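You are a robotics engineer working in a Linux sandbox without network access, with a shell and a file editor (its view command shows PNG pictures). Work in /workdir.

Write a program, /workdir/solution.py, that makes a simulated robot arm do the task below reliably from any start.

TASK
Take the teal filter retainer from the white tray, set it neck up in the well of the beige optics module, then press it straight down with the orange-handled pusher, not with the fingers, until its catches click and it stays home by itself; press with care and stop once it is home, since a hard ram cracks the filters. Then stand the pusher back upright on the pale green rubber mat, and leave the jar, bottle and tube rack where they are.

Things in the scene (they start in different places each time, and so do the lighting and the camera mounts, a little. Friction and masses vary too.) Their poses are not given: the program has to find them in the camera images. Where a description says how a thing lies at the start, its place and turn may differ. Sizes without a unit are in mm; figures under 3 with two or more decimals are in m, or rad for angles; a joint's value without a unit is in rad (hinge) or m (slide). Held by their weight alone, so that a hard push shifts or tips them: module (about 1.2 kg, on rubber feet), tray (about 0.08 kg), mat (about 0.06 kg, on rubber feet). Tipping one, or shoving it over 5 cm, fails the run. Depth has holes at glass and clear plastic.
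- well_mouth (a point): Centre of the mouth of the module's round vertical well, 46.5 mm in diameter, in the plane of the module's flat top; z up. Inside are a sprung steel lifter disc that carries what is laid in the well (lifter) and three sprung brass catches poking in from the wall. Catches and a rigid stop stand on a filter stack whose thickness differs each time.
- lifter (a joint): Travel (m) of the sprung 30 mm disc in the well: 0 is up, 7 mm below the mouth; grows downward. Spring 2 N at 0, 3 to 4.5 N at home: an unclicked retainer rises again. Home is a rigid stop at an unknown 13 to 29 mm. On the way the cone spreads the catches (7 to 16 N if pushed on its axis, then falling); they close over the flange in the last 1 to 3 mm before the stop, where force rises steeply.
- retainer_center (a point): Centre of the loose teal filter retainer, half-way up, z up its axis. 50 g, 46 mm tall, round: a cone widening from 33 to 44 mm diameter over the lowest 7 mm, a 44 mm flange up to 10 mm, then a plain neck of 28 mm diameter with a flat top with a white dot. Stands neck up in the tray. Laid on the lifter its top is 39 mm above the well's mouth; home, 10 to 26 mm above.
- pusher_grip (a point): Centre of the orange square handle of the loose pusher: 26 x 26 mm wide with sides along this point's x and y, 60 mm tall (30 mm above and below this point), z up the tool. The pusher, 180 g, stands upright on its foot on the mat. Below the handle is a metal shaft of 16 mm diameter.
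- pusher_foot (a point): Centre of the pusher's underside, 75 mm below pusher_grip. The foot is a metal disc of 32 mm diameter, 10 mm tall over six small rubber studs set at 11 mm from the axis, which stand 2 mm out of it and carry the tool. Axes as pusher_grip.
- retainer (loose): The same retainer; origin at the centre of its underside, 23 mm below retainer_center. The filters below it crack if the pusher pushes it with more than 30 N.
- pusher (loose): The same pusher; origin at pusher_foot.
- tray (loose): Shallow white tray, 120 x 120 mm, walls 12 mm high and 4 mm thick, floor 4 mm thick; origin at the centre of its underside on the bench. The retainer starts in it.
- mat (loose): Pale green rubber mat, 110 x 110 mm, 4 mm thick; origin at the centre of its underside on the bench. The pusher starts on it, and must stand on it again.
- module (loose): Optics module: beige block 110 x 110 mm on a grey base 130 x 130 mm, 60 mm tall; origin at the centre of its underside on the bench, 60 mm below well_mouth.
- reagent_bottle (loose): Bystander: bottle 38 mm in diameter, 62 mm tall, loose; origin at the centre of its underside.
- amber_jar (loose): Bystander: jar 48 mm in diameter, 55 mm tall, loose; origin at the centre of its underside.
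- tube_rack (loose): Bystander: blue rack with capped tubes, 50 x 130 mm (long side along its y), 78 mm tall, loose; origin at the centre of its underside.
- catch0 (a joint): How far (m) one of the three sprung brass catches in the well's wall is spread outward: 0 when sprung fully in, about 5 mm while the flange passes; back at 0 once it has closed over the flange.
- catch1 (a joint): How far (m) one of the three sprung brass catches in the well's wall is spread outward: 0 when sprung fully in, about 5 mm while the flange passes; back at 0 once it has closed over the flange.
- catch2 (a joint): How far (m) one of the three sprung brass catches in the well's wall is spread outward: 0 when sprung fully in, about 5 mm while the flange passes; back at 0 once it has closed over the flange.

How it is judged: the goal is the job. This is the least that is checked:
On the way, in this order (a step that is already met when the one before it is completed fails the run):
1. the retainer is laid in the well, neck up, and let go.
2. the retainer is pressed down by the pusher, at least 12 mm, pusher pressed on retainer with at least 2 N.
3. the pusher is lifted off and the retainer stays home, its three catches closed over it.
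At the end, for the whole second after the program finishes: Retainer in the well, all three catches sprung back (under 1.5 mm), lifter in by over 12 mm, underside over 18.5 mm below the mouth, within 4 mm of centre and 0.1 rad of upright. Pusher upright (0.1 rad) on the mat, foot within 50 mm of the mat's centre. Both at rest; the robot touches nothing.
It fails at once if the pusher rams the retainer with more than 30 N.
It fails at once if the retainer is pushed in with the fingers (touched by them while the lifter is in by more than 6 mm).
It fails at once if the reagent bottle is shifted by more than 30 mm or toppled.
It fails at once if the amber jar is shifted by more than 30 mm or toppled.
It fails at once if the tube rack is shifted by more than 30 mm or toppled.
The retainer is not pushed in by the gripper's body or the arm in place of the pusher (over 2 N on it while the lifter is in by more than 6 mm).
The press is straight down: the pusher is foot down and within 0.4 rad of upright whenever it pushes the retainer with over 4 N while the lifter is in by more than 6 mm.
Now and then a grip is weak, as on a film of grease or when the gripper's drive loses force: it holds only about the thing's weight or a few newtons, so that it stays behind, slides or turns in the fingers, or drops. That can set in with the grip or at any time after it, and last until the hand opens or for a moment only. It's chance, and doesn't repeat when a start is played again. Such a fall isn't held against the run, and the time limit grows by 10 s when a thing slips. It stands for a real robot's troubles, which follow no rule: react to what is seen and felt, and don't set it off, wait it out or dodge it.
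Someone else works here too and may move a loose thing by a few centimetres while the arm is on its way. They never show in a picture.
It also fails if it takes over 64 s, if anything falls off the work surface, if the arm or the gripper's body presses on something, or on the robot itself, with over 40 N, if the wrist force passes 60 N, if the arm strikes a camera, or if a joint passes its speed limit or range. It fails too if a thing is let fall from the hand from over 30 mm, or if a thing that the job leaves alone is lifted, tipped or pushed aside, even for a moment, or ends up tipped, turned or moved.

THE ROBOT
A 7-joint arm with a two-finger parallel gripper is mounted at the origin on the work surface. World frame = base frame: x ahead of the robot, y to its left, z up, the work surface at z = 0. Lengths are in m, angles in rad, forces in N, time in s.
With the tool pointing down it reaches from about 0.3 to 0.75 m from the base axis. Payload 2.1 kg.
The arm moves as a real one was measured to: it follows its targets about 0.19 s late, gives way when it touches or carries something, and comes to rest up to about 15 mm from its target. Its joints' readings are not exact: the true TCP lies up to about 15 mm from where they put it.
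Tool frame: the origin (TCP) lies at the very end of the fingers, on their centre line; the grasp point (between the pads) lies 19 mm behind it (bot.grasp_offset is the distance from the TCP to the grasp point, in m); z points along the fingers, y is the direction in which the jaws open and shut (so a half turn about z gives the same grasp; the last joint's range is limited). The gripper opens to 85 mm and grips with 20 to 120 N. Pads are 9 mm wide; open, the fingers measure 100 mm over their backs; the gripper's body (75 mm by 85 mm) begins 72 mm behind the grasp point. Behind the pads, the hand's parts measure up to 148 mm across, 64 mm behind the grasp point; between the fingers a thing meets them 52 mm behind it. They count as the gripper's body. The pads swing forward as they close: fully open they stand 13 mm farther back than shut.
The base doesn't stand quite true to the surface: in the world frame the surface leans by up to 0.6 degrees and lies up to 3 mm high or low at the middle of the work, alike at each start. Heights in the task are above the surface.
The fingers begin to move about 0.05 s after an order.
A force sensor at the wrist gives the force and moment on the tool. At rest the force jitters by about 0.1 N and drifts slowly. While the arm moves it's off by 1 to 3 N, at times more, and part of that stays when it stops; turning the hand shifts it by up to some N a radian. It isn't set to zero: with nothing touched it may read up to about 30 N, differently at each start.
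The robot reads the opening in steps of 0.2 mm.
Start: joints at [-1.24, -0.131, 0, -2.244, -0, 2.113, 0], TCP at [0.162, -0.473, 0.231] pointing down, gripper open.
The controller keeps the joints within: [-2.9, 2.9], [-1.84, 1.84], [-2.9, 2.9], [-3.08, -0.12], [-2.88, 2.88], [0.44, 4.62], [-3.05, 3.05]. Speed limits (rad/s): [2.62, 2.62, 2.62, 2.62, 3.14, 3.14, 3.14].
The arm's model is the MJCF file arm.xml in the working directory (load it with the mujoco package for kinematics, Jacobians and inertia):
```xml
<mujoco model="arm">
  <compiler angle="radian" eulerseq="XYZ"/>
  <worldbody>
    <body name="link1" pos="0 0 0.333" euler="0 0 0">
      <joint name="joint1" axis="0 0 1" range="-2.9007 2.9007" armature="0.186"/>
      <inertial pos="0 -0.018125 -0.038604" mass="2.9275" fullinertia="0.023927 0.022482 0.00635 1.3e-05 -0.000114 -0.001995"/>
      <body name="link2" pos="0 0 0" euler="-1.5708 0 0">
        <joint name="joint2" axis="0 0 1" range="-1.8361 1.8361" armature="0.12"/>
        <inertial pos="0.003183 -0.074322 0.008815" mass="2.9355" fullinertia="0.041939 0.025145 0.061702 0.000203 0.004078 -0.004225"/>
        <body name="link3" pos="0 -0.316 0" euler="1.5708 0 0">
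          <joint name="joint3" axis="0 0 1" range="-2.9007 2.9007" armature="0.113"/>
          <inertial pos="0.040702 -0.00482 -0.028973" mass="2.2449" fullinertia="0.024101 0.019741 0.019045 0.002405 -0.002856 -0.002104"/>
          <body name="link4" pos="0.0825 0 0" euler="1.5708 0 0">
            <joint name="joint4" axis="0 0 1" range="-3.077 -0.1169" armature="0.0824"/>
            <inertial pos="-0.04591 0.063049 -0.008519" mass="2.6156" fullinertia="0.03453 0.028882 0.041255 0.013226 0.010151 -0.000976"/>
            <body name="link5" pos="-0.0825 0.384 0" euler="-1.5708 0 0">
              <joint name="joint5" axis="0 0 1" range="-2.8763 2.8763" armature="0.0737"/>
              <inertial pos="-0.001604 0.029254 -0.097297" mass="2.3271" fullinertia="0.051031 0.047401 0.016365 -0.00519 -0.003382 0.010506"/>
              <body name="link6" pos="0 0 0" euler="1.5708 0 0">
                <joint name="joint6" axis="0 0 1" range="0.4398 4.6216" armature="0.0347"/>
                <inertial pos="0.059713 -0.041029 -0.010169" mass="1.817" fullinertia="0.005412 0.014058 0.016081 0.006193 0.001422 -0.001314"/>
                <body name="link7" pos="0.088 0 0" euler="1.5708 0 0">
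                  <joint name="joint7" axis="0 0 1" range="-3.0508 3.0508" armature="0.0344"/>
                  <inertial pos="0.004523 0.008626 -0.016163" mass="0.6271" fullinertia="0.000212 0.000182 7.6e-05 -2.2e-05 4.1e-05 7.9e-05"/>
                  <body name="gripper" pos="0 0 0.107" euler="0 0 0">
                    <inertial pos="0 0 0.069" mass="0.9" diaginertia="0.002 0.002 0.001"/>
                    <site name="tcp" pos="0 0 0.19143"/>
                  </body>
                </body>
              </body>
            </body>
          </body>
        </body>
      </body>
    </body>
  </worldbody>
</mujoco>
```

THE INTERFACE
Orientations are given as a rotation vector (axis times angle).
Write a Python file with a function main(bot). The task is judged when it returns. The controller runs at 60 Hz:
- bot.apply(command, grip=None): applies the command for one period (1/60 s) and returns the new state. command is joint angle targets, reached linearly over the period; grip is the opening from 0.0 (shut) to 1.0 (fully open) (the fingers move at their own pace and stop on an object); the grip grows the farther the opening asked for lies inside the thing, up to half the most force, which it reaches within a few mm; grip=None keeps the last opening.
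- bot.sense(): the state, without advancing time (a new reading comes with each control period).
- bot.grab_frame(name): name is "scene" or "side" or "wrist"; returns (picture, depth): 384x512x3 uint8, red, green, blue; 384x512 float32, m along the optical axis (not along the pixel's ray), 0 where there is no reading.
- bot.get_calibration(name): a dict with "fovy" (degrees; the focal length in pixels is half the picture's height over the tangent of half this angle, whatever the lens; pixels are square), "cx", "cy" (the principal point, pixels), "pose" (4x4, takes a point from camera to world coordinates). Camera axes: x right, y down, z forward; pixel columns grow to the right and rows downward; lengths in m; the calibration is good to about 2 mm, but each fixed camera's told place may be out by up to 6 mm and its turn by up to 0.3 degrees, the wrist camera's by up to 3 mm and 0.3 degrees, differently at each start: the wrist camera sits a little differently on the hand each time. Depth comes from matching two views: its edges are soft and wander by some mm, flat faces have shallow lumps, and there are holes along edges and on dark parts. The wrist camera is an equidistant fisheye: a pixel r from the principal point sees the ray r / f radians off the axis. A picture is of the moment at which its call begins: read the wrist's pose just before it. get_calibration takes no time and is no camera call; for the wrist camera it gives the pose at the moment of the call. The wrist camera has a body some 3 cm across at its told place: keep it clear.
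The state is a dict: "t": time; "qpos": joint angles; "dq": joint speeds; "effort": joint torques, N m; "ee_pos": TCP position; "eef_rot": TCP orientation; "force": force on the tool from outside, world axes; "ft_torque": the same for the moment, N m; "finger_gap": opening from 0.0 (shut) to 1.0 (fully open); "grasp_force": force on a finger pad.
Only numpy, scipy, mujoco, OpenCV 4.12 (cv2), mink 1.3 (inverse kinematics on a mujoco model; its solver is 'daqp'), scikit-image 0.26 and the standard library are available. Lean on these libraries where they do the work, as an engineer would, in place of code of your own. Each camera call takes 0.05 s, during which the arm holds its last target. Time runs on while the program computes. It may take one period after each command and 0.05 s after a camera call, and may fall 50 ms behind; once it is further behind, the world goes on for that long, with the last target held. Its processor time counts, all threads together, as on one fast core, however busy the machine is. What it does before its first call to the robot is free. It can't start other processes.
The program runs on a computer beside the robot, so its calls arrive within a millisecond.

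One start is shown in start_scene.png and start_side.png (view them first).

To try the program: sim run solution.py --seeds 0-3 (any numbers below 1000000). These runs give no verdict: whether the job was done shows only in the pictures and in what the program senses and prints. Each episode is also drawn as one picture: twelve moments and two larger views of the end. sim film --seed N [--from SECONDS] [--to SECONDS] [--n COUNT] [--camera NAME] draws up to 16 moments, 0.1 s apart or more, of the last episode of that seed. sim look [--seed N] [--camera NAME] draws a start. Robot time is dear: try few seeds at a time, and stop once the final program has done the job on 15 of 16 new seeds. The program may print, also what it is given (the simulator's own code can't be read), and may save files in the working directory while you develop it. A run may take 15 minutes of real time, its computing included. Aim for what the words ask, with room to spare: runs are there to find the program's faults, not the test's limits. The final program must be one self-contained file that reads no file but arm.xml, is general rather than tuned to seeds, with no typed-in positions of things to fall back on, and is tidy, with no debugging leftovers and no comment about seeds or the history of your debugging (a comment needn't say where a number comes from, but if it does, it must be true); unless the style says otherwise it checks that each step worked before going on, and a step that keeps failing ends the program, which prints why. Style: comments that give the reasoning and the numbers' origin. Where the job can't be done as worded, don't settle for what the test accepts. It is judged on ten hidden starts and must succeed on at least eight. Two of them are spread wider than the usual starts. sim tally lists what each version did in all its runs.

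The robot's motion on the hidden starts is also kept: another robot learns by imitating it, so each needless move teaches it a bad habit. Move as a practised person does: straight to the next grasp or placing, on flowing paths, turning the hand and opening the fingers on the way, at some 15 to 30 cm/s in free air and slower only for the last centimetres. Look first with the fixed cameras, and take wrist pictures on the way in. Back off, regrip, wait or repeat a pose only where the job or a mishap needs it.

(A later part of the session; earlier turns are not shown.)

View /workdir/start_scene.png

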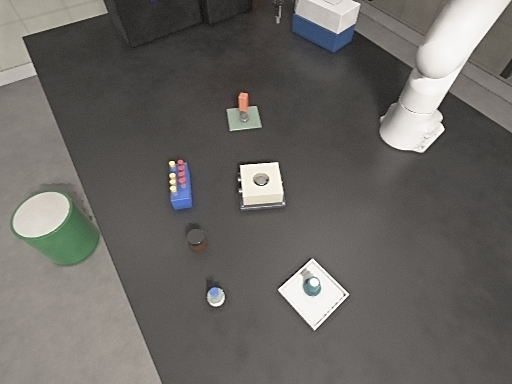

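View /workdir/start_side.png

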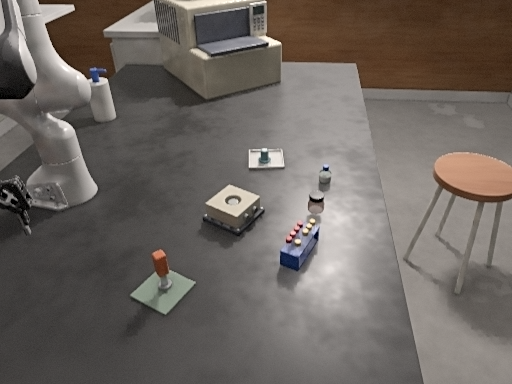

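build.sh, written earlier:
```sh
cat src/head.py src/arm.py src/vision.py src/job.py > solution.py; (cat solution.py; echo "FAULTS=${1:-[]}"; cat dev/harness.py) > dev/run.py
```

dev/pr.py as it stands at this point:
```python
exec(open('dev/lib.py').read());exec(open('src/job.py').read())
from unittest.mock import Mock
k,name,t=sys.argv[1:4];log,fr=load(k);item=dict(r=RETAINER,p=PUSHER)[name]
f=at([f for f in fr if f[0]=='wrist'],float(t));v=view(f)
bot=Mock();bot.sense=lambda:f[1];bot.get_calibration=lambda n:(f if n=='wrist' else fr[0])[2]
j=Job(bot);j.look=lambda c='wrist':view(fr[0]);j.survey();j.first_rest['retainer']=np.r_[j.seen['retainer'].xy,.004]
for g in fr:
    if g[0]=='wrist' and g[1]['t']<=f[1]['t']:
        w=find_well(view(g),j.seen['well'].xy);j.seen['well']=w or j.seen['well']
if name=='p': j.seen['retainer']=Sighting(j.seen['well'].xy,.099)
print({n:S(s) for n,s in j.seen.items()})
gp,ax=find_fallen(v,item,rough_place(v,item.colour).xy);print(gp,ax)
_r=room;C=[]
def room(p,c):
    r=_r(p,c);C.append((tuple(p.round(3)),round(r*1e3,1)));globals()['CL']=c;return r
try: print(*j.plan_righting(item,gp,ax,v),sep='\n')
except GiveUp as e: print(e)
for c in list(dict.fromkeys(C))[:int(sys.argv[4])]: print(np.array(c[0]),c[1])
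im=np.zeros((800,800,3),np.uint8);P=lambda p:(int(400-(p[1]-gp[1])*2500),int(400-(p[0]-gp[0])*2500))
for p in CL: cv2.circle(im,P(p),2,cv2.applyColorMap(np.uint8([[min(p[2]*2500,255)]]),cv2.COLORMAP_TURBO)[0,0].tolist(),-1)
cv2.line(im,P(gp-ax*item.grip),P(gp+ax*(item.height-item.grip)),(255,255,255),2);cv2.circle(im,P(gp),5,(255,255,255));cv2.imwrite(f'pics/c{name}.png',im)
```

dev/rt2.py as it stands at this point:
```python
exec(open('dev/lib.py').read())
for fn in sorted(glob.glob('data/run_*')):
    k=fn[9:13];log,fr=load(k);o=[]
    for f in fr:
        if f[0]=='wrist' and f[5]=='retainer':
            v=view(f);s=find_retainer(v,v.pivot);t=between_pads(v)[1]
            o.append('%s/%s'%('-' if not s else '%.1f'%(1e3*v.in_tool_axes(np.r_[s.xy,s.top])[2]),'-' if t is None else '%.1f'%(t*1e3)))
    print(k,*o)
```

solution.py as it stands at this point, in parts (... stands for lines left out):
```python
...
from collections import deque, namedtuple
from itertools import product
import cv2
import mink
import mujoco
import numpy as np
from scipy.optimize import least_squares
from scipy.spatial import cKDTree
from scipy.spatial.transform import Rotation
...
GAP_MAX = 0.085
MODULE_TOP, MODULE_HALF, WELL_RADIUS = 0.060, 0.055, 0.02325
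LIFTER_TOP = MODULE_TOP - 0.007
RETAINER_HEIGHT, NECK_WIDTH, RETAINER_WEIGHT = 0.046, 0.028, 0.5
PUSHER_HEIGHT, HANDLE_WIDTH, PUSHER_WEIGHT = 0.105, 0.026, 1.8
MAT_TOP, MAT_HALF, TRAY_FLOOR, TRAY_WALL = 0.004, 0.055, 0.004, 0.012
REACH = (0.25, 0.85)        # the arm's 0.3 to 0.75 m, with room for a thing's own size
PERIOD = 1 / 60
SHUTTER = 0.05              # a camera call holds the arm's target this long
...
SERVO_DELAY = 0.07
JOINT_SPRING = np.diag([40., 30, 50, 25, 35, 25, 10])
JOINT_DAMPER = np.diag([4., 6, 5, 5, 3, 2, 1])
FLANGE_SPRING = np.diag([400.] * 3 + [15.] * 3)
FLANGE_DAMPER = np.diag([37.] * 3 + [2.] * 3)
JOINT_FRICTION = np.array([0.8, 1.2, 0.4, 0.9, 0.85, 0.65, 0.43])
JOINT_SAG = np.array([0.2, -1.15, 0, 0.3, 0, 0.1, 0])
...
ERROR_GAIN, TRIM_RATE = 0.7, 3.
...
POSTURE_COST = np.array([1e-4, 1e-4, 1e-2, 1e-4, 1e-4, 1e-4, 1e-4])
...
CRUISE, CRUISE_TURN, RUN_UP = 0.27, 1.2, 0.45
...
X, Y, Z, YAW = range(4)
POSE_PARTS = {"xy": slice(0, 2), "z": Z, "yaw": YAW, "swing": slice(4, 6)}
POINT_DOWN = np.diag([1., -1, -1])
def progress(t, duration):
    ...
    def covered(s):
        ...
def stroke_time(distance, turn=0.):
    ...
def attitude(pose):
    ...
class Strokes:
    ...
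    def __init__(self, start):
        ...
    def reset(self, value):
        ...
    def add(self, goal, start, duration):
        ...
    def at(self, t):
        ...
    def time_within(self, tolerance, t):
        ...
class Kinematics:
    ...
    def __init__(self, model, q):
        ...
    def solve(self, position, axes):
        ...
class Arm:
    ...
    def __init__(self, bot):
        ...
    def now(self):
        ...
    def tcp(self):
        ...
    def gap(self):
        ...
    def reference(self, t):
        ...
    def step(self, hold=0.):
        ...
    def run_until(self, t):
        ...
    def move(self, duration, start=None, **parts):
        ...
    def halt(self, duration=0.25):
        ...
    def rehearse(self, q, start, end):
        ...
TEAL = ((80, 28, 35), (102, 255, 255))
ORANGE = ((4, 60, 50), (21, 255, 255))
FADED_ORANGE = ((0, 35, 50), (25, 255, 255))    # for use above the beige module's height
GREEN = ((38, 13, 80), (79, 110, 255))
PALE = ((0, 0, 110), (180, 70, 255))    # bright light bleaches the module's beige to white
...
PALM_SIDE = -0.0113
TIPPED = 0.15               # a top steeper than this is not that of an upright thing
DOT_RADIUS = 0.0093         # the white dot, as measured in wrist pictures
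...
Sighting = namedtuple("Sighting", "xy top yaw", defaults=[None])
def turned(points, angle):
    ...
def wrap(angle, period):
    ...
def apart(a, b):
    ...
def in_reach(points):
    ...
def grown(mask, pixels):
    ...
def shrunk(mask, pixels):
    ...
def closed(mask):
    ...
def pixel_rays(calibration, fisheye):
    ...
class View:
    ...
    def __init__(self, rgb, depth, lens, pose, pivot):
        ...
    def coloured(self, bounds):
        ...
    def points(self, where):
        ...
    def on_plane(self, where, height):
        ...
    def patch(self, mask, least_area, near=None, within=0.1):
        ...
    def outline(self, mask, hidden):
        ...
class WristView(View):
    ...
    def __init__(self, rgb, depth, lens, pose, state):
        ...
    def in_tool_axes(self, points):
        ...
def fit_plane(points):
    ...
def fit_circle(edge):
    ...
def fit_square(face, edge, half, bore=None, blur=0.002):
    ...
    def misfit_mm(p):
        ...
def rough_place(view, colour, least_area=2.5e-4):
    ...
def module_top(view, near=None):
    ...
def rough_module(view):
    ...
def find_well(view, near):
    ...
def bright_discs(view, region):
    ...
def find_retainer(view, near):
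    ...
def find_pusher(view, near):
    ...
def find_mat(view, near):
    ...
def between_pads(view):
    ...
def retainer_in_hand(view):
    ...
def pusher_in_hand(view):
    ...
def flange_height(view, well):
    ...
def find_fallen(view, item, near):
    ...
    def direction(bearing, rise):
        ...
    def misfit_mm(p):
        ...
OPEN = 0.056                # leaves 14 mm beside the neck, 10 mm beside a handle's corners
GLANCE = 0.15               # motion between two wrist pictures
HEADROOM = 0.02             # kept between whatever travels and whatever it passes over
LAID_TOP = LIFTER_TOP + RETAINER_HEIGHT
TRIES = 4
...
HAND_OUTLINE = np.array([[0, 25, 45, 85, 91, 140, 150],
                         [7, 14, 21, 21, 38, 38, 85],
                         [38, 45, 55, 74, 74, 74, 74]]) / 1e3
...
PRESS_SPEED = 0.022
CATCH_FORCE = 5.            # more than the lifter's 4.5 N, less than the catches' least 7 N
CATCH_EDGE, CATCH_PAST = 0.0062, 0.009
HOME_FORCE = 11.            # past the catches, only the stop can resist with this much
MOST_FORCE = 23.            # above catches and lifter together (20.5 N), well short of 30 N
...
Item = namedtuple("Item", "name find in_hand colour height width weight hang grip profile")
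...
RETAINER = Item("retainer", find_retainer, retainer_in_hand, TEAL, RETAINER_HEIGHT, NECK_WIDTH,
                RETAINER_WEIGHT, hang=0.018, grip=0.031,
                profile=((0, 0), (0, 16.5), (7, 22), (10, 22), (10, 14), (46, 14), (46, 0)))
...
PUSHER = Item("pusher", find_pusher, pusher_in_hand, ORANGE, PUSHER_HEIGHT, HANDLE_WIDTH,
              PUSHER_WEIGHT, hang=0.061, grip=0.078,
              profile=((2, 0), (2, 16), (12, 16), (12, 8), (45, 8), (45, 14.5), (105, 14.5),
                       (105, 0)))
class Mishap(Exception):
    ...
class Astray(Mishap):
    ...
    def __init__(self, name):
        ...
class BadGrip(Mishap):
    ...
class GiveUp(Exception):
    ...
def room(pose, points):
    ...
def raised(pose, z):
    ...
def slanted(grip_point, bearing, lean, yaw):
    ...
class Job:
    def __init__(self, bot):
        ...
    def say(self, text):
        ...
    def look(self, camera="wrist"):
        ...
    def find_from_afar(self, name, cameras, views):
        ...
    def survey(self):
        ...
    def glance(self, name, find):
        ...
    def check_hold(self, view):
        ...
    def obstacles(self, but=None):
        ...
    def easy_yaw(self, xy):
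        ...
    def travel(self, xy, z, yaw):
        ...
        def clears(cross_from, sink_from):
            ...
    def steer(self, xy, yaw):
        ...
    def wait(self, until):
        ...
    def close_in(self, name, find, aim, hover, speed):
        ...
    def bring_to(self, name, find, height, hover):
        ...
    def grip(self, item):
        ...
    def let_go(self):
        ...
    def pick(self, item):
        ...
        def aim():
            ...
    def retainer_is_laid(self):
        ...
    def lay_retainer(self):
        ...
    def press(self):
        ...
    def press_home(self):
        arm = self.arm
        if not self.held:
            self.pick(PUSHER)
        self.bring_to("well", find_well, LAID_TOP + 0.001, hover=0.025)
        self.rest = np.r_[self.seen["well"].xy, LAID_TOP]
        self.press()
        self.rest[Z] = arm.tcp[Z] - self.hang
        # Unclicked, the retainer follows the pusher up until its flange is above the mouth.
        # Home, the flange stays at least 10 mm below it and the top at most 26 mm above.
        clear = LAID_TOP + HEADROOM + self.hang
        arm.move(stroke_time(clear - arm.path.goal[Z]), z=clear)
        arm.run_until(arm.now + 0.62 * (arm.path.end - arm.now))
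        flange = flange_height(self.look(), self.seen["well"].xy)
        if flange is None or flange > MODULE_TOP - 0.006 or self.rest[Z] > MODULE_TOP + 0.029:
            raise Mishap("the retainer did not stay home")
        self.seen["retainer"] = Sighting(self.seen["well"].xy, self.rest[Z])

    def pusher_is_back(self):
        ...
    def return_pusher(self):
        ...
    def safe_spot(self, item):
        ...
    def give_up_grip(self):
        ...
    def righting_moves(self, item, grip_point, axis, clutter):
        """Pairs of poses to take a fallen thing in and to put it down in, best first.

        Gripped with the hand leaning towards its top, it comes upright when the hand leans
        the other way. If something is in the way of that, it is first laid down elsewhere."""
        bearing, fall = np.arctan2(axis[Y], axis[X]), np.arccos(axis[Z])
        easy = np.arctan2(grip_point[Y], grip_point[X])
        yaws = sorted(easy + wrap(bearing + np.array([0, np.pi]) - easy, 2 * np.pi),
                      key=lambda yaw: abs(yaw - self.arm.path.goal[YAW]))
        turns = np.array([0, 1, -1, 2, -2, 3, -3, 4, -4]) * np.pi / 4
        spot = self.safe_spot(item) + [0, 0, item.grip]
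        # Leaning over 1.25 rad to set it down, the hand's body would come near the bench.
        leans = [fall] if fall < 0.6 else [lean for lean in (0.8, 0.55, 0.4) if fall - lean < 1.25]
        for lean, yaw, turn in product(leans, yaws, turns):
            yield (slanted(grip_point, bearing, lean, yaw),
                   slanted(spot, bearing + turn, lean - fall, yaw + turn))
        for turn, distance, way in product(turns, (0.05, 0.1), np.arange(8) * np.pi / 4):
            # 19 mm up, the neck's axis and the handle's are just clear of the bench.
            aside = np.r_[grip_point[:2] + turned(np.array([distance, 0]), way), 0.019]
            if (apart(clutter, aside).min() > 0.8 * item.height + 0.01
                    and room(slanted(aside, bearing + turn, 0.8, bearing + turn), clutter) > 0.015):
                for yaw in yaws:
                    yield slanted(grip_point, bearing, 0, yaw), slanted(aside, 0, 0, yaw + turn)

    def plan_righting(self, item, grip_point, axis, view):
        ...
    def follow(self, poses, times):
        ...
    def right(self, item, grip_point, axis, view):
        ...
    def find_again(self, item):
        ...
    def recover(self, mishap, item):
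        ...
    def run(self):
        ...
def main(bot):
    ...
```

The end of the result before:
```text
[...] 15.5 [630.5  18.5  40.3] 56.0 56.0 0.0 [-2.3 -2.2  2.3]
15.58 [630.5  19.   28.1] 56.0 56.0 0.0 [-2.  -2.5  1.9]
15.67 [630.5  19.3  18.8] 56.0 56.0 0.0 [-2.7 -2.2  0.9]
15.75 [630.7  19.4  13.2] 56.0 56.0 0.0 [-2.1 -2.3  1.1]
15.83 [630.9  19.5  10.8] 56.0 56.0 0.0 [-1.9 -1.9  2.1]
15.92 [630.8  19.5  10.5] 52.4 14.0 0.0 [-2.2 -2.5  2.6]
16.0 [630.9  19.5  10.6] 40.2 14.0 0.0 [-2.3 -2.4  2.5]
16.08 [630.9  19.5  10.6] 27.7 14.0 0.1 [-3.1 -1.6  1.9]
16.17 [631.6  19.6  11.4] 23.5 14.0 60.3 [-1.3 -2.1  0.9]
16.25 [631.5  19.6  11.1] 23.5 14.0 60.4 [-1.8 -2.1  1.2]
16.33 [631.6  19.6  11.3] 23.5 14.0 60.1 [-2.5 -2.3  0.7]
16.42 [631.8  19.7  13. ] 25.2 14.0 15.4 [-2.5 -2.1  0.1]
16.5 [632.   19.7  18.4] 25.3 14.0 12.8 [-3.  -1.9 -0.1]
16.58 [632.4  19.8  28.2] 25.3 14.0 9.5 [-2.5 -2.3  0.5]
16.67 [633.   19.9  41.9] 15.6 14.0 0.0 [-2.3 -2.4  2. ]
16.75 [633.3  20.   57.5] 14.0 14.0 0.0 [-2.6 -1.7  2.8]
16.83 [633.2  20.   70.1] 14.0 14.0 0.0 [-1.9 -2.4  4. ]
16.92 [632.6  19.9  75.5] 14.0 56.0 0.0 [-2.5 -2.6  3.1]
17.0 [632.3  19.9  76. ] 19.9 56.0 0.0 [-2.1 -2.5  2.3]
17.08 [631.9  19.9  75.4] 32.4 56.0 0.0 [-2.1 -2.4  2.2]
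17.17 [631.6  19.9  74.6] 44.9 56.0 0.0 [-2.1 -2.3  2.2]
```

```bash
cd /workdir && OMP_NUM_THREADS=1 python - <<'E'
exec(open('dev/lib.py').read())
for fn in sorted(glob.glob('data/run_*')):
    k=fn[9:13];log,fr=load(k)
    o=[(round(l['t'],2),round(l['finger_gap']*85,1),round(l['grasp_force'])) for a,l in zip(log,log[1:]) if l['grip']<.25 and a['grasp_force']>50 and l['grasp_force']<50]
    print(k,o)
log,fr=load('2502')
for l in log[::4]:
    if l['grip']<.25 and l['t']<8: print(round(l['t'],2),round(l['finger_gap']*85,1),round(l['grasp_force'],1),end=' | ')
log,fr=load('1064');print()
for l in log:
    if 16.25<l['t']<16.7: print(round(l['t'],2),round(l['ee_pos'][2]*1e3,1),round(l['finger_gap']*85,1),round(l['grasp_force'],1),l['force'].round(1))
E
OMP_NUM_THREADS=1 python dev/pr.py 1064 p 18.87 14
```

```text
0118 []
0139 []
0369 [(5.13, 26.4, 30), (16.22, 26.9, 20)]
0672 []
1064 [(16.37, 25.2, 19)]
1087 [(4.62, 26.9, 20), (13.9, 24.8, 47)]
1238 []
1261 []
1552 [(3.77, 28.4, 0), (35.92, 26.5, 0)]
1967 [(21.26, 26.5, 30)]
2261 []
2370 []
2502 [(5.67, 27.4, 11)]
2519 []
2952 [(15.8, 24.7, 48)]
3676 [(20.03, 26.5, 0)]
5601 []
4.38 56.0 0.0 | 4.45 47.6 0.0 | 4.52 37.7 0.0 | 4.58 27.7 1.7 | 4.65 25.2 61.1 | 4.77 25.2 61.1 | 4.83 25.2 61.1 | 4.9 25.2 61.1 | 5.02 25.2 61.1 | 5.08 25.2 61.1 | 5.15 25.2 61.1 | 5.27 25.2 61.1 | 5.33 25.2 61.1 | 5.45 25.2 61.1 | 5.52 25.2 61.1 | 5.58 25.2 61.3 | 5.7 27.6 5.3 | 5.77 27.6 4.3 | 5.83 24.8 64.8 | 5.95 24.8 64.6 | 6.02 24.8 64.6 | 6.13 24.8 64.6 | 6.2 24.8 64.6 | 6.27 24.8 64.6 | 6.38 24.8 64.6 | 6.45 24.8 64.7 | 6.52 24.8 64.7 | 6.63 24.8 64.7 | 6.7 24.8 64.7 | 6.82 24.8 64.7 | 6.88 24.8 64.7 | 6.95 24.8 64.7 | 7.07 24.8 64.7 | 7.13 24.8 64.7 | 7.2 24.8 64.7 | 7.27 24.8 64.8 | 
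16.27 11.1 23.5 60.4 [-1.7 -2.3  1.2]
16.28 11.1 23.5 60.2 [-2.6 -2.1  0.9]
16.3 11.1 23.5 60.2 [-2.1 -2.2  1.1]
16.32 11.2 23.5 60.2 [-2.3 -2.3  1.1]
16.33 11.3 23.5 60.1 [-2.5 -2.3  0.7]
16.35 11.4 23.8 51.1 [-2.5 -2.2  0.4]
16.37 11.6 25.2 18.9 [-2.4 -2.1  0.4]
16.38 11.9 25.2 18.2 [-2.4 -2.3  0.3]
16.4 12.4 25.2 18.1 [-2.7 -2.1  0.2]
16.42 13.0 25.2 15.4 [-2.5 -2.1  0.1]
16.43 13.7 25.3 13.9 [-2.5 -2.2 -0.3]
16.45 14.6 25.3 13.7 [-2.4 -2.2 -0.4]
16.47 15.7 25.3 13.5 [-2.  -2.1 -0.1]
16.48 17.0 25.3 13.2 [-2.7 -2.3  0.1]
16.5 18.4 25.3 12.8 [-3.  -1.9 -0.1]
16.52 20.0 25.3 12.4 [-2.7 -1.9 -0.2]
16.53 21.8 25.3 11.9 [-2.8 -2.2 -0.1]
16.55 23.8 25.3 11.3 [-2.4 -2.1 -0.2]
16.57 25.9 25.3 10.5 [-2.5 -1.8  0.2]
16.58 28.2 25.3 9.5 [-2.5 -2.3  0.5]
16.6 30.6 25.3 7.8 [-2.5 -2.6  0.4]
16.62 33.3 25.3 4.3 [-2.9 -2.1  1.1]
16.63 36.0 22.8 0.0 [-2.5 -2.   1.2]
16.65 38.9 18.7 0.0 [-2.  -2.1  1.9]
16.67 41.9 15.6 0.0 [-2.3 -2.4  2. ]
16.68 45.0 14.6 0.0 [-2.6 -2.2  2.3]
{'retainer': '(691.7 83.5 t99.0 y0)', 'pusher': '(512.8 -276.9 t109.0 y0)', 'well': '(691.7 83.5 t60.0 y-27)', 'mat': '(521.9 -260.8 t8.7 y0)'}
[0.637  0.0192 0.0135] [ 0.2107  0.9769 -0.0346]
the pusher has fallen where the hand cannot stand it up
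[ 0.635  0.012  0.007  1.358 -0.782  0.169] -28.5
[ 0.635  0.012  0.007 -1.783 -0.782  0.169] -28.5
[ 0.636  0.014  0.005  1.358 -0.538  0.116] -20.6
[ 0.636  0.014  0.005 -1.783 -0.538  0.116] -20.6
[ 0.636  0.015  0.004  1.358 -0.391  0.084] -19.6
[ 0.636  0.015  0.004 -1.783 -0.391  0.084] -19.6
[ 0.565 -0.059  0.012  1.358 -0.782  0.169] -7.5
[ 0.635 -0.088  0.012  1.358 -0.782  0.169] -22.4
[ 0.57  -0.058  0.012  2.144 -0.672 -0.434] 29.3
[ 0.637  0.019  0.004  1.358 -0.     0.   ] -6.7
[ 0.637  0.019  0.004 -1.783 -0.     0.   ] -6.7
[ 0.641 -0.087  0.012  2.144 -0.672 -0.434] 5.1
[ 0.56  -0.055  0.012  0.573 -0.434  0.672] -17.9
[ 0.631 -0.085  0.012  0.573 -0.434  0.672] -1.4
```

```bash
cd /workdir && OMP_NUM_THREADS=1 python - <<'E'
exec(open('dev/lib.py').read())
for k,t in (('0369',5.13),('0369',16.22),('1087',4.62),('1087',13.9),('1967',21.26),('2952',15.8)):
    log,fr=load(k);print(k,t)
    print(' | '.join('%.2f z%.0f g%.1f/%.0f F%.0f'%(l['t'],l['ee_pos'][2]*1e3,l['finger_gap']*85,l['grip']*85,l['grasp_force']) for l in log[::5] if t-.5<l['t']<t+2.5))
E
sim tally | tail -30
```

```text
0369 5.13
4.67 z34 g56.0/16 F0 | 4.75 z33 g45.2/16 F0 | 4.83 z33 g32.7/16 F0 | 4.92 z34 g25.2/16 F61 | 5.05 z33 g25.2/16 F62 | 5.13 z34 g26.4/16 F30 | 5.27 z44 g27.4/16 F10 | 5.35 z58 g27.4/16 F9 | 5.43 z71 g27.4/16 F9 | 5.52 z77 g27.4/16 F9 | 5.65 z79 g27.4/16 F9 | 5.73 z78 g27.4/16 F9 | 5.82 z74 g27.4/16 F9 | 5.90 z67 g27.4/16 F9 | 5.98 z58 g27.4/16 F9 | 6.07 z47 g27.4/16 F9 | 6.15 z39 g27.4/16 F9 | 6.23 z35 g27.4/16 F9 | 6.32 z33 g27.4/56 F9 | 6.40 z33 g33.2/56 F0 | 6.48 z33 g45.7/56 F0 | 6.67 z33 g56.0/56 F0 | 6.75 z33 g56.0/56 F0 | 6.83 z37 g56.0/56 F0 | 6.92 z47 g56.0/56 F0 | 7.00 z63 g56.0/56 F0 | 7.08 z82 g56.0/56 F0 | 7.17 z99 g56.0/56 F0 | 7.25 z112 g56.0/56 F0 | 7.33 z118 g56.0/56 F0 | 7.52 z120 g56.0/56 F0
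0369 16.22
15.75 z34 g56.0/16 F0 | 15.83 z32 g45.2/16 F0 | 15.92 z32 g32.7/16 F0 | 16.00 z33 g25.2/16 F61 | 16.13 z33 g25.2/16 F61 | 16.22 z34 g26.9/16 F20 | 16.35 z45 g27.2/16 F13 | 16.43 z59 g27.2/16 F13 | 16.52 z71 g27.2/16 F13
1087 4.62
4.20 z29 g50.2/16 F0 | 4.28 z28 g37.7/16 F0 | 4.37 z28 g25.9/16 F48 | 4.45 z29 g25.3/16 F61 | 4.58 z29 g25.3/16 F62 | 4.67 z32 g27.4/16 F9 | 4.80 z49 g27.4/16 F8 | 4.88 z66 g27.4/16 F8 | 5.02 z94 g27.4/16 F8 | 5.10 z106 g27.4/16 F8 | 5.23 z113 g27.4/16 F8 | 5.32 z113 g27.4/16 F8 | 5.45 z113 g27.4/16 F8 | 5.53 z112 g27.4/16 F8 | 5.67 z111 g27.4/16 F8 | 5.75 z108 g27.4/16 F8 | 5.83 z103 g27.4/16 F8 | 5.97 z93 g27.4/16 F8 | 6.05 z87 g27.4/16 F8 | 6.13 z82 g27.4/16 F8 | 6.22 z79 g27.4/16 F8 | 6.30 z77 g27.4/16 F8 | 6.38 z77 g28.8/56 F0 | 6.47 z77 g40.7/56 F0 | 6.60 z77 g56.0/56 F0 | 6.68 z78 g56.0/56 F0 | 6.77 z81 g56.0/56 F0 | 6.85 z90 g56.0/56 F0 | 6.93 z105 g56.0/56 F0 | 7.02 z121 g56.0/56 F0 | 7.10 z134 g56.0/56 F0
1087 13.9
13.45 z148 g24.7/14 F59 | 13.53 z147 g24.7/14 F59 | 13.62 z147 g24.7/14 F59 | 13.70 z147 g24.7/14 F59 | 13.78 z146 g24.7/14 F59 | 13.87 z146 g24.7/14 F59 | 13.95 z146 g25.5/14 F17 | 14.03 z145 g25.5/14 F14 | 14.12 z145 g25.5/14 F14 | 14.20 z144 g25.5/14 F14 | 14.28 z144 g24.5/14 F62 | 14.37 z144 g24.5/14 F62 | 14.45 z144 g24.5/14 F62 | 14.53 z143 g24.5/14 F62 | 14.62 z143 g24.5/14 F63 | 14.70 z146 g24.5/14 F61 | 14.78 z151 g24.5/14 F61 | 14.87 z161 g24.5/14 F61 | 15.05 z182 g24.5/14 F61 | 15.13 z185 g24.5/14 F61 | 15.22 z186 g24.5/14 F61 | 15.35 z186 g24.5/14 F61 | 15.43 z186 g24.5/14 F61 | 15.57 z184 g24.5/14 F61 | 15.65 z184 g24.5/14 F61 | 15.78 z184 g24.5/14 F61 | 15.87 z185 g24.5/14 F61 | 16.00 z180 g24.5/14 F61 | 16.08 z174 g24.5/14 F61 | 16.22 z155 g24.5/14 F61 | 16.30 z142 g24.5/14 F61
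1967 21.26
20.84 z26 g50.2/16 F0 | 20.93 z25 g37.7/16 F0 | 21.01 z25 g25.9/16 F48 | 21.09 z26 g25.3/16 F62 | 21.23 z26 g25.3/16 F62 | 21.31 z29 g27.2/16 F13 | 21.44 z46 g27.2/16 F12 | 21.52 z63 g27.2/16 F12 | 21.66 z90 g27.2/16 F12 | 21.74 z101 g27.2/16 F12 | 21.88 z108 g27.2/16 F12 | 21.96 z108 g27.2/16 F12 | 22.09 z108 g27.2/16 F12 | 22.18 z107 g27.2/16 F12 | 22.31 z107 g27.2/16 F12 | 22.39 z108 g27.2/16 F12 | 22.52 z109 g27.2/16 F12 | 22.61 z109 g27.2/16 F12 | 22.74 z109 g27.2/16 F12 | 22.82 z109 g27.2/16 F12 | 22.96 z109 g27.2/16 F12 | 23.04 z110 g27.2/16 F12 | 23.18 z110 g27.2/16 F12 | 23.26 z110 g27.2/16 F12 | 23.39 z110 g27.2/16 F12 | 23.48 z110 g27.2/16 F12 | 23.61 z107 g27.2/16 F12 | 23.69 z103 g27.2/16 F12
2952 15.8
15.32 z66 g56.0/14 F0 | 15.40 z66 g47.6/14 F0 | 15.48 z66 g35.3/14 F0 | 15.57 z66 g24.3/14 F60 | 15.65 z66 g24.3/14 F60 | 15.73 z66 g24.3/14 F60 | 15.82 z67 g25.3/14 F22 | 15.90 z70 g24.1/14 F64 | 15.98 z76 g24.1/14 F64 | 16.07 z86 g24.1/14 F64 | 16.15 z100 g24.1/14 F64 | 16.23 z114 g24.1/14 F64 | 16.32 z129 g24.1/14 F64 | 16.40 z144 g24.1/14 F64 | 16.48 z159 g24.1/14 F64 | 16.57 z173 g24.1/14 F64 | 16.65 z186 g24.1/14 F64 | 16.73 z196 g24.1/14 F64 | 16.82 z202 g24.1/14 F64 | 16.90 z205 g24.1/14 F64 | 16.98 z205 g24.1/14 F64 | 17.07 z205 g24.1/14 F64 | 17.15 z204 g24.1/14 F64 | 17.23 z204 g24.1/14 F64 | 17.32 z204 g24.1/14 F64 | 17.40 z205 g24.1/14 F64 | 17.48 z205 g24.1/14 F64 | 17.57 z205 g24.1/14 F64 | 17.65 z205 g24.1/14 F64 | 17.73 z205 g24.1/14 F64 | 17.82 z205 g24.1/14 F64 | 17.90 z205 g24.1/14 F64 | 17.98 z205 g24.1/14 F64 | 18.07 z205 g24.1/14 F64 | 18.15 z205 g24.1/14 F64 | 18.23 z205 g24.1/14 F64
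versions 1-4: 9 runs
version 5, dev/run.py: 6 runs, on seeds 1-6; peak wrist force 11 N, highest fall 0 mm, largest shift of a thing to be left alone 0 mm
version 6, dev/run.py: 8 runs, on seeds 2-9; peak wrist force 21 N, highest fall 0 mm, largest shift of a thing to be left alone 0 mm
version 7, dev/run.py: 2 runs, on seeds 10-11; peak wrist force 22 N, highest fall 40 mm, largest shift of a thing to be left alone 1 mm
version 8, dev/run.py: 2 runs, on seeds 12-13; peak wrist force 11 N, highest fall 71 mm, largest shift of a thing to be left alone 0 mm
version 9, dev/run.py: 2 runs, on seeds 14-15; peak wrist force 6 N, highest fall 103 mm, largest shift of a thing to be left alone 0 mm
version 10, dev/run.py: 1 runs, on seeds 11; peak wrist force 11 N, highest fall 0 mm, largest shift of a thing to be left alone 0 mm
version 11, dev/run.py: 1 runs, on seeds 13; peak wrist force 4 N, highest fall 50 mm, largest shift of a thing to be left alone 0 mm
version 12, dev/run.py: 2 runs, on seeds 14-15; peak wrist force 10 N, highest fall 92 mm, largest shift of a thing to be left alone 0 mm
version 13, solution.py: 8 runs, on seeds 100-107; peak wrist force 11 N, highest fall 0 mm, largest shift of a thing to be left alone 0 mm
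version 14, dev/run.py: 1 runs, on seeds 106; peak wrist force 4 N, highest fall 0 mm, largest shift of a thing to be left alone 0 mm
version 15, solution.py: 1 runs, on seeds 106; peak wrist force 10 N, highest fall 0 mm, largest shift of a thing to be left alone 0 mm
version 16, dev/run.py: 1 runs, on seeds 15; peak wrist force 5 N, highest fall 80 mm, largest shift of a thing to be left alone 0 mm
The program as it stands hasn't run.
```

```bash
cd /workdir && python - <<'E'
s=open('src/job.py').read()
old='''                for yaw in yaws:
                    yield slanted(grip_point, bearing, 0, yaw), slanted(aside, 0, 0, yaw + turn)
'''
new='''                # With its top against something, it is gripped a little nearer its foot.
                for yaw, back in product(yaws, (0, item.grip / 4)):
                    laid = np.r_[turned(axis[:2], turn), 0]
                    yield (slanted(grip_point - back * axis, 0, 0, yaw),
                           slanted(aside - back * laid, 0, 0, yaw + turn))
'''
assert old in s
open('src/job.py','w').write(s.replace(old,new))
E
sh build.sh "[('drop','pusher',.9)]"; awk 'length>100' solution.py; OMP_NUM_THREADS=1 python dev/pr.py 1064 p 18.87 0;  OMP_NUM_THREADS=1 python dev/pr.py 1261 r 99 0
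```

```text
{'retainer': '(691.7 83.5 t99.0 y0)', 'pusher': '(512.8 -276.9 t109.0 y0)', 'well': '(691.7 83.5 t60.0 y-27)', 'mat': '(521.9 -260.8 t8.7 y0)'}
[0.637  0.0192 0.0135] [ 0.2107  0.9769 -0.0346]
[array([0.6329, 0.0001, 0.1178, 1.3584, 0.    , 0.    ]), array([0.6329, 0.0001, 0.0042, 1.3584, 0.    , 0.    ]), array([0.6329, 0.0001, 0.197 , 1.3584, 0.    , 0.    ]), array([ 0.5768, -0.0679,  0.197 ,  2.1438,  0.    ,  0.    ]), array([ 0.5768, -0.0679,  0.009 ,  2.1438,  0.    ,  0.    ])]
[np.float64(0.48280767309018496), np.float64(1.1313195604780832), np.float64(1.513389332007823), np.float64(1.2101183560620627), np.float64(1.4901851851851853)]
{'retainer': '(589.5 -241.8 t50.0 y0)', 'pusher': '(436.2 199.7 t109.0 y0)', 'well': '(641.5 64.2 t60.0 y-14)', 'mat': '(459.5 190.7 t6.8 y0)'}
[ 0.5816 -0.0146  0.0163] [-0.6567  0.7212 -0.2203]
the retainer has fallen where the hand cannot stand it up
```

```bash
cd /workdir && sim run dev/run.py --seeds 15
```

```text
seed 15: ran (44.48 s, 0.8 s of it while the program computed)
  peaks (forces smoothed over 0.04 s; joint_speed as a share of its limit): {'wrist_N': 11.61, 'joint_speed': 0.43}
  printed:
      6.8 s  the retainer is laid in the well
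     11.1 INJECT drop pusher
     11.4 s  the pusher slipped from the pads
     13.1 s  the pusher has fallen over
     22.1 s  the pusher has fallen over
     39.8 s  the retainer stays home
     39.9 s  the pusher slid 6 mm in the fingers
     43.1 s  the pusher stands on the mat
    PRESS 1.8s max 10.1 catch 7.6 top 27.8
    LOG 1064
seed 15 drawn, picture: /workdir/pics/film_45_15.png
1 run
```

View /workdir/pics/film_45_15.png

```bash
cd /workdir && OMP_NUM_THREADS=1 python - <<'E'
exec(open('dev/lib.py').read())
log,fr=load('1064')
for l in log[::4]:
    if 36<l['t']<41: print('%.2f z%.1f hang %.1f foot %.1f g%.1f F%.0f'%(l['t'],l['ee_pos'][2]*1e3,l['hang']*1e3,(l['ee_pos'][2]-l['floor']-l['hang']-.06)*1e3,l['finger_gap']*85,l['grasp_force']),l['force'].round(1),l['push'] and round(l['push'],1))
for f in fr:
    if f[0]=='wrist' and 35<f[1]['t']<41: print(round(f[1]['t'],2),pusher_in_hand(view(f)))
E
```

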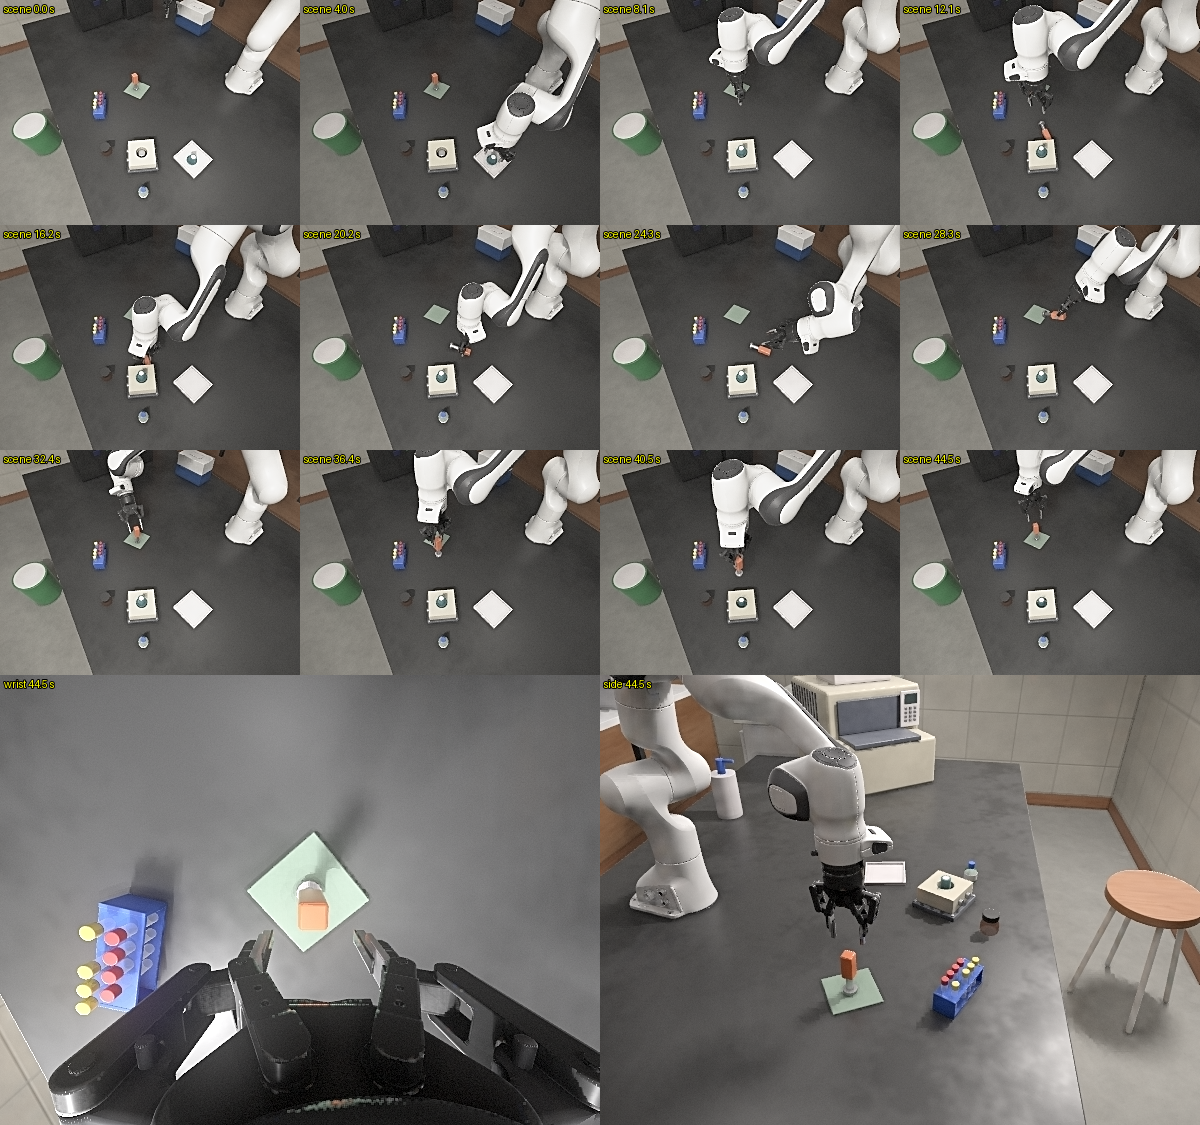

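```text
36.01 z178.1 hang 61.0 foot 52.2 g24.5 F59 [-2.9 -3.1  3.2] None
36.08 z186.1 hang 61.0 foot 60.2 g24.5 F59 [-1.8 -1.9  2.7] None
36.14 z190.1 hang 61.0 foot 64.2 g24.5 F59 [-2.4 -2.2  1.4] None
36.26 z191.3 hang 61.0 foot 64.8 g24.5 F59 [-2.3 -2.5  1.1] None
36.33 z191.0 hang 61.0 foot 64.6 g24.5 F59 [-1.6 -3.7  1.1] None
36.44 z190.7 hang 61.0 foot 63.5 g24.5 F59 [-2.3 -3.3  0.7] None
36.51 z190.8 hang 61.0 foot 63.6 g24.5 F59 [-2.9 -3.1  0.1] None
36.58 z190.9 hang 61.0 foot 63.7 g24.5 F59 [-2.2 -3.3  0.1] None
36.69 z191.7 hang 61.0 foot 63.8 g24.5 F59 [-1.9 -2.5  0.9] None
36.76 z192.0 hang 61.0 foot 64.1 g24.5 F59 [-2.4 -2.4  0.7] None
36.88 z192.6 hang 61.0 foot 63.9 g24.5 F59 [-2.3 -3.8  0.7] None
36.94 z192.8 hang 61.0 foot 64.1 g24.5 F59 [-2.  -3.3  0.5] None
37.01 z192.8 hang 61.0 foot 64.2 g24.5 F59 [-2.1 -2.2  0.5] None
37.12 z193.2 hang 61.0 foot 63.7 g24.5 F59 [-1.4 -0.8  0.7] None
37.19 z193.3 hang 61.0 foot 63.8 g24.5 F59 [-1.3 -2.1  0.7] None
37.31 z190.8 hang 61.0 foot 60.9 g24.5 F59 [-1.5 -1.8  1.2] None
37.38 z187.1 hang 61.0 foot 57.2 g24.5 F60 [-1.4 -2.3  0.8] None
37.44 z182.4 hang 61.0 foot 52.4 g25.5 F14 [-1.8 -2.6  1. ] None
37.51 z177.6 hang 61.0 foot 47.7 g24.1 F64 [-1.6 -2.   0.5] None
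37.58 z173.6 hang 61.0 foot 43.6 g24.1 F64 [-1.4 -2.2  0.5] None
37.64 z171.3 hang 61.0 foot 41.4 g24.1 F64 [-1.5 -2.6  1.2] None
37.71 z170.9 hang 61.0 foot 41.0 g24.1 F64 [-1.9 -2.3  2.6] None
37.77 z171.1 hang 61.0 foot 41.2 g24.1 F64 [-2.3 -2.1  2.8] 5.6
37.84 z170.5 hang 61.0 foot 40.5 g24.1 F65 [-1.1 -1.8  4.5] 5.4
37.91 z170.1 hang 61.0 foot 40.1 g24.1 F65 [-1.3 -1.6  5.1] 6.7
37.98 z170.0 hang 61.0 foot 40.1 g24.1 F65 [-1.4 -2.1  5.7] 7.6
38.04 z169.8 hang 61.0 foot 39.9 g24.1 F65 [-1.  -2.   6.4] 8.3
38.11 z169.6 hang 61.0 foot 39.7 g24.1 F65 [-0.8 -2.   6.7] 9.3
38.17 z169.3 hang 61.0 foot 39.4 g24.1 F65 [-0.8 -1.9  7.7] 11.2
38.24 z168.7 hang 61.0 foot 38.8 g24.1 F65 [-0.6 -2.   8.8] 12.5
38.31 z167.5 hang 61.0 foot 37.6 g24.1 F65 [-0.7 -1.6  8.6] 12.7
38.38 z166.0 hang 61.0 foot 36.0 g24.1 F65 [-1.1 -2.3  9.9] 12.3
38.44 z164.2 hang 61.0 foot 34.3 g24.1 F65 [-0.7 -2.   9.4] 4.5
38.51 z161.8 hang 61.0 foot 31.9 g24.1 F64 [-1.4 -2.   2.2] 3.0
38.58 z159.4 hang 61.0 foot 29.5 g24.1 F64 [-1.9 -1.9  1.8] -0.4
38.64 z159.2 hang 61.0 foot 29.2 g24.1 F64 [-2.2 -2.7  0.9] 2.6
38.71 z159.5 hang 61.0 foot 29.5 g24.1 F64 [-1.8 -2.7  1.3] 5.3
38.77 z158.6 hang 61.0 foot 28.7 g24.1 F64 [-1.3 -2.5  2.2] 0.6
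38.84 z158.6 hang 61.0 foot 28.7 g24.1 F64 [-1.  -2.4  2.6] 3.9
38.91 z158.6 hang 61.0 foot 28.7 g24.1 F64 [-1.5 -2.2  2.3] 1.7
38.98 z158.4 hang 61.0 foot 28.5 g24.1 F64 [-1.1 -2.5  4.2] 3.9
39.04 z158.4 hang 61.0 foot 28.5 g24.1 F64 [-1.  -2.4  4. ] 6.3
39.11 z158.4 hang 61.0 foot 28.5 g24.1 F64 [-1.  -2.3  4.8] 8.6
39.17 z158.2 hang 61.0 foot 28.2 g24.1 F65 [-1.  -2.1  7.2] 6.1
39.24 z158.2 hang 61.0 foot 28.2 g24.1 F65 [-1.  -2.2  7.4] 8.6
39.31 z158.2 hang 61.0 foot 28.2 g24.1 F65 [-0.9 -2.3  7.5] 10.8
39.38 z158.0 hang 61.0 foot 28.0 g24.1 F65 [-1.  -2.3  9.3] 13.0
39.44 z157.9 hang 61.0 foot 27.9 g24.1 F65 [-0.8 -2.3 11.6] 15.2
39.51 z157.7 hang 61.0 foot 27.7 g24.1 F65 [-0.8 -2.3 14. ] None
39.58 z158.6 hang 61.0 foot 28.6 g24.1 F64 [-1.6 -2.4  1.8] None
39.64 z161.1 hang 61.0 foot 31.1 g24.1 F64 [-1.2 -3.2 -0.9] None
39.71 z165.9 hang 61.0 foot 35.9 g24.1 F64 [-2.2 -2.5 -0.4] None
39.77 z172.9 hang 61.0 foot 42.9 g24.1 F64 [-1.7 -2.1  0.7] None
39.94 z185.6 hang 66.6 foot 50.0 g24.1 F64 [-1.8 -2.6  1. ] None
40.01 z187.1 hang 66.6 foot 51.6 g24.1 F64 [-0.8 -1.2 -0.1] None
40.12 z191.8 hang 66.6 foot 56.1 g24.1 F64 [-0.6 -0.1  1.5] None
40.19 z194.2 hang 66.6 foot 58.5 g24.1 F64 [-1.5 -0.8  1.1] None
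40.26 z195.1 hang 66.6 foot 59.4 g24.1 F64 [-2.1 -0.2  1. ] None
40.38 z194.7 hang 66.6 foot 59.7 g24.1 F64 [-1.2 -3.   0.2] None
40.44 z194.2 hang 66.6 foot 59.2 g24.1 F64 [-1.6 -1.7  1.1] None
40.56 z193.7 hang 66.6 foot 59.4 g24.1 F64 [-1.4 -2.   0.8] None
40.62 z193.6 hang 66.6 foot 59.3 g24.1 F64 [-1.8 -2.8 -0.5] None
40.69 z193.7 hang 66.6 foot 59.5 g24.1 F64 [-1.7 -1.7  0.2] None
40.81 z193.9 hang 66.6 foot 60.5 g24.1 F64 [-2.  -2.5  0.8] None
40.88 z193.7 hang 66.6 foot 60.3 g24.1 F64 [-2.1 -2.   2.2] None
40.99 z190.3 hang 66.6 foot 57.7 g24.1 F64 [-1.1 -0.8  0.4] None
35.29 [ 0.0018     nan -0.0441]
35.51 [ 0.002      nan -0.0441]
35.73 [ 0.0021     nan -0.0441]
35.94 [ 0.002      nan -0.0441]
36.16 [ 0.0021     nan -0.0441]
36.38 [ 0.0021     nan -0.0441]
36.59 [ 0.0018     nan -0.044 ]
36.81 [ 0.0018     nan -0.044 ]
37.02 [ 0.0018     nan -0.0441]
37.24 [ 0.0018     nan -0.044 ]
39.77 [ 0.0019     nan -0.0385]
39.84 [ 0.002      nan -0.0385]
40.06 [ 0.0019     nan -0.0385]
40.27 [ 0.002      nan -0.0384]
40.49 [ 0.0019     nan -0.0385]
40.71 [ 0.002      nan -0.0385]
40.92 [ 0.002      nan -0.0386]
```

```bash
cd /workdir && python - <<'E'
s=open('src/job.py').read()
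s=s.replace("MODULE_TOP - 0.006 or self.rest[Z] > MODULE_TOP + 0.029:","MODULE_TOP - 0.006:")
s=s.replace("        # Home, the flange stays at least 10 mm below it and the top at most 26 mm above.\n","        # Home, the flange stays at least 10 mm below it.\n")
open('src/job.py','w').write(s)
E
sh build.sh; md5sum solution.py; sim run solution.py --seeds 200-207
```

```text
0170f99361416b609e1218193638d5ac  solution.py
seed 200: ran (18.92 s)
  peaks (forces smoothed over 0.04 s; joint_speed as a share of its limit): {'wrist_N': 10.16, 'joint_speed': 0.29}
  printed:
      6.5 s  the retainer is laid in the well
     14.7 s  the retainer stays home
     17.6 s  the pusher stands on the mat
seed 201: ran (16.75 s)
  peaks (forces smoothed over 0.04 s; joint_speed as a share of its limit): {'wrist_N': 10.16, 'joint_speed': 0.39}
  printed:
      6.7 s  the retainer is laid in the well
      9.9 s  the pusher slid 4 mm in the fingers
     13.0 s  the retainer stays home
     15.4 s  the pusher stands on the mat
seed 202: ran (14.85 s)
  peaks (forces smoothed over 0.04 s; joint_speed as a share of its limit): {'wrist_N': 10.02, 'joint_speed': 0.35}
  printed:
      4.4 s  the retainer is laid in the well
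     10.9 s  the retainer stays home
     13.6 s  the pusher stands on the mat
seed 203: ran (17.47 s)
  peaks (forces smoothed over 0.04 s; joint_speed as a share of its limit): {'wrist_N': 10.41, 'joint_speed': 0.41}; upsets: ['module was moved 23 mm at 5.6 s']
  printed:
      7.0 s  the retainer is laid in the well
     13.6 s  the retainer stays home
     16.2 s  the pusher stands on the mat
seed 204: ran (16.33 s)
  peaks (forces smoothed over 0.04 s; joint_speed as a share of its limit): {'wrist_N': 9.89, 'joint_speed': 0.36}
  printed:
      6.9 s  the retainer is laid in the well
     12.7 s  the retainer stays home
     15.0 s  the pusher stands on the mat
seed 205: ran (16.63 s)
  peaks (forces smoothed over 0.04 s; joint_speed as a share of its limit): {'wrist_N': 10.21, 'joint_speed': 0.3}; upsets: ['module was moved 21 mm at 2.2 s']
  printed:
      6.2 s  the retainer is laid in the well
     12.9 s  the retainer stays home
     15.3 s  the pusher stands on the mat
seed 206: ran (16.13 s)
  peaks (forces smoothed over 0.04 s; joint_speed as a share of its limit): {'wrist_N': 10.02, 'joint_speed': 0.28}; upsets: ['module was moved 22 mm at 3.4 s']
  printed:
      4.9 s  the retainer is laid in the well
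     11.7 s  the retainer stays home
     14.8 s  the pusher stands on the mat
seed 207: ran (16.35 s)
  peaks (forces smoothed over 0.04 s; joint_speed as a share of its limit): {'wrist_N': 9.29, 'joint_speed': 0.44}; upsets: ['module was moved 16 mm at 1.5 s']
  printed:
      4.8 s  the retainer is laid in the well
     12.2 s  the retainer stays home
     15.1 s  the pusher stands on the mat
seed 200 drawn, picture: /workdir/pics/film_53_200.png
seed 201 drawn, picture: /workdir/pics/film_53_201.png
seed 202 drawn, picture: /workdir/pics/film_53_202.png
seed 203 drawn, picture: /workdir/pics/film_53_203.png
seed 204 drawn, picture: /workdir/pics/film_53_204.png
seed 205 drawn, picture: /workdir/pics/film_53_205.png
seed 206 drawn, picture: /workdir/pics/film_53_206.png
seed 207 drawn, picture: /workdir/pics/film_53_207.png
8 run
```

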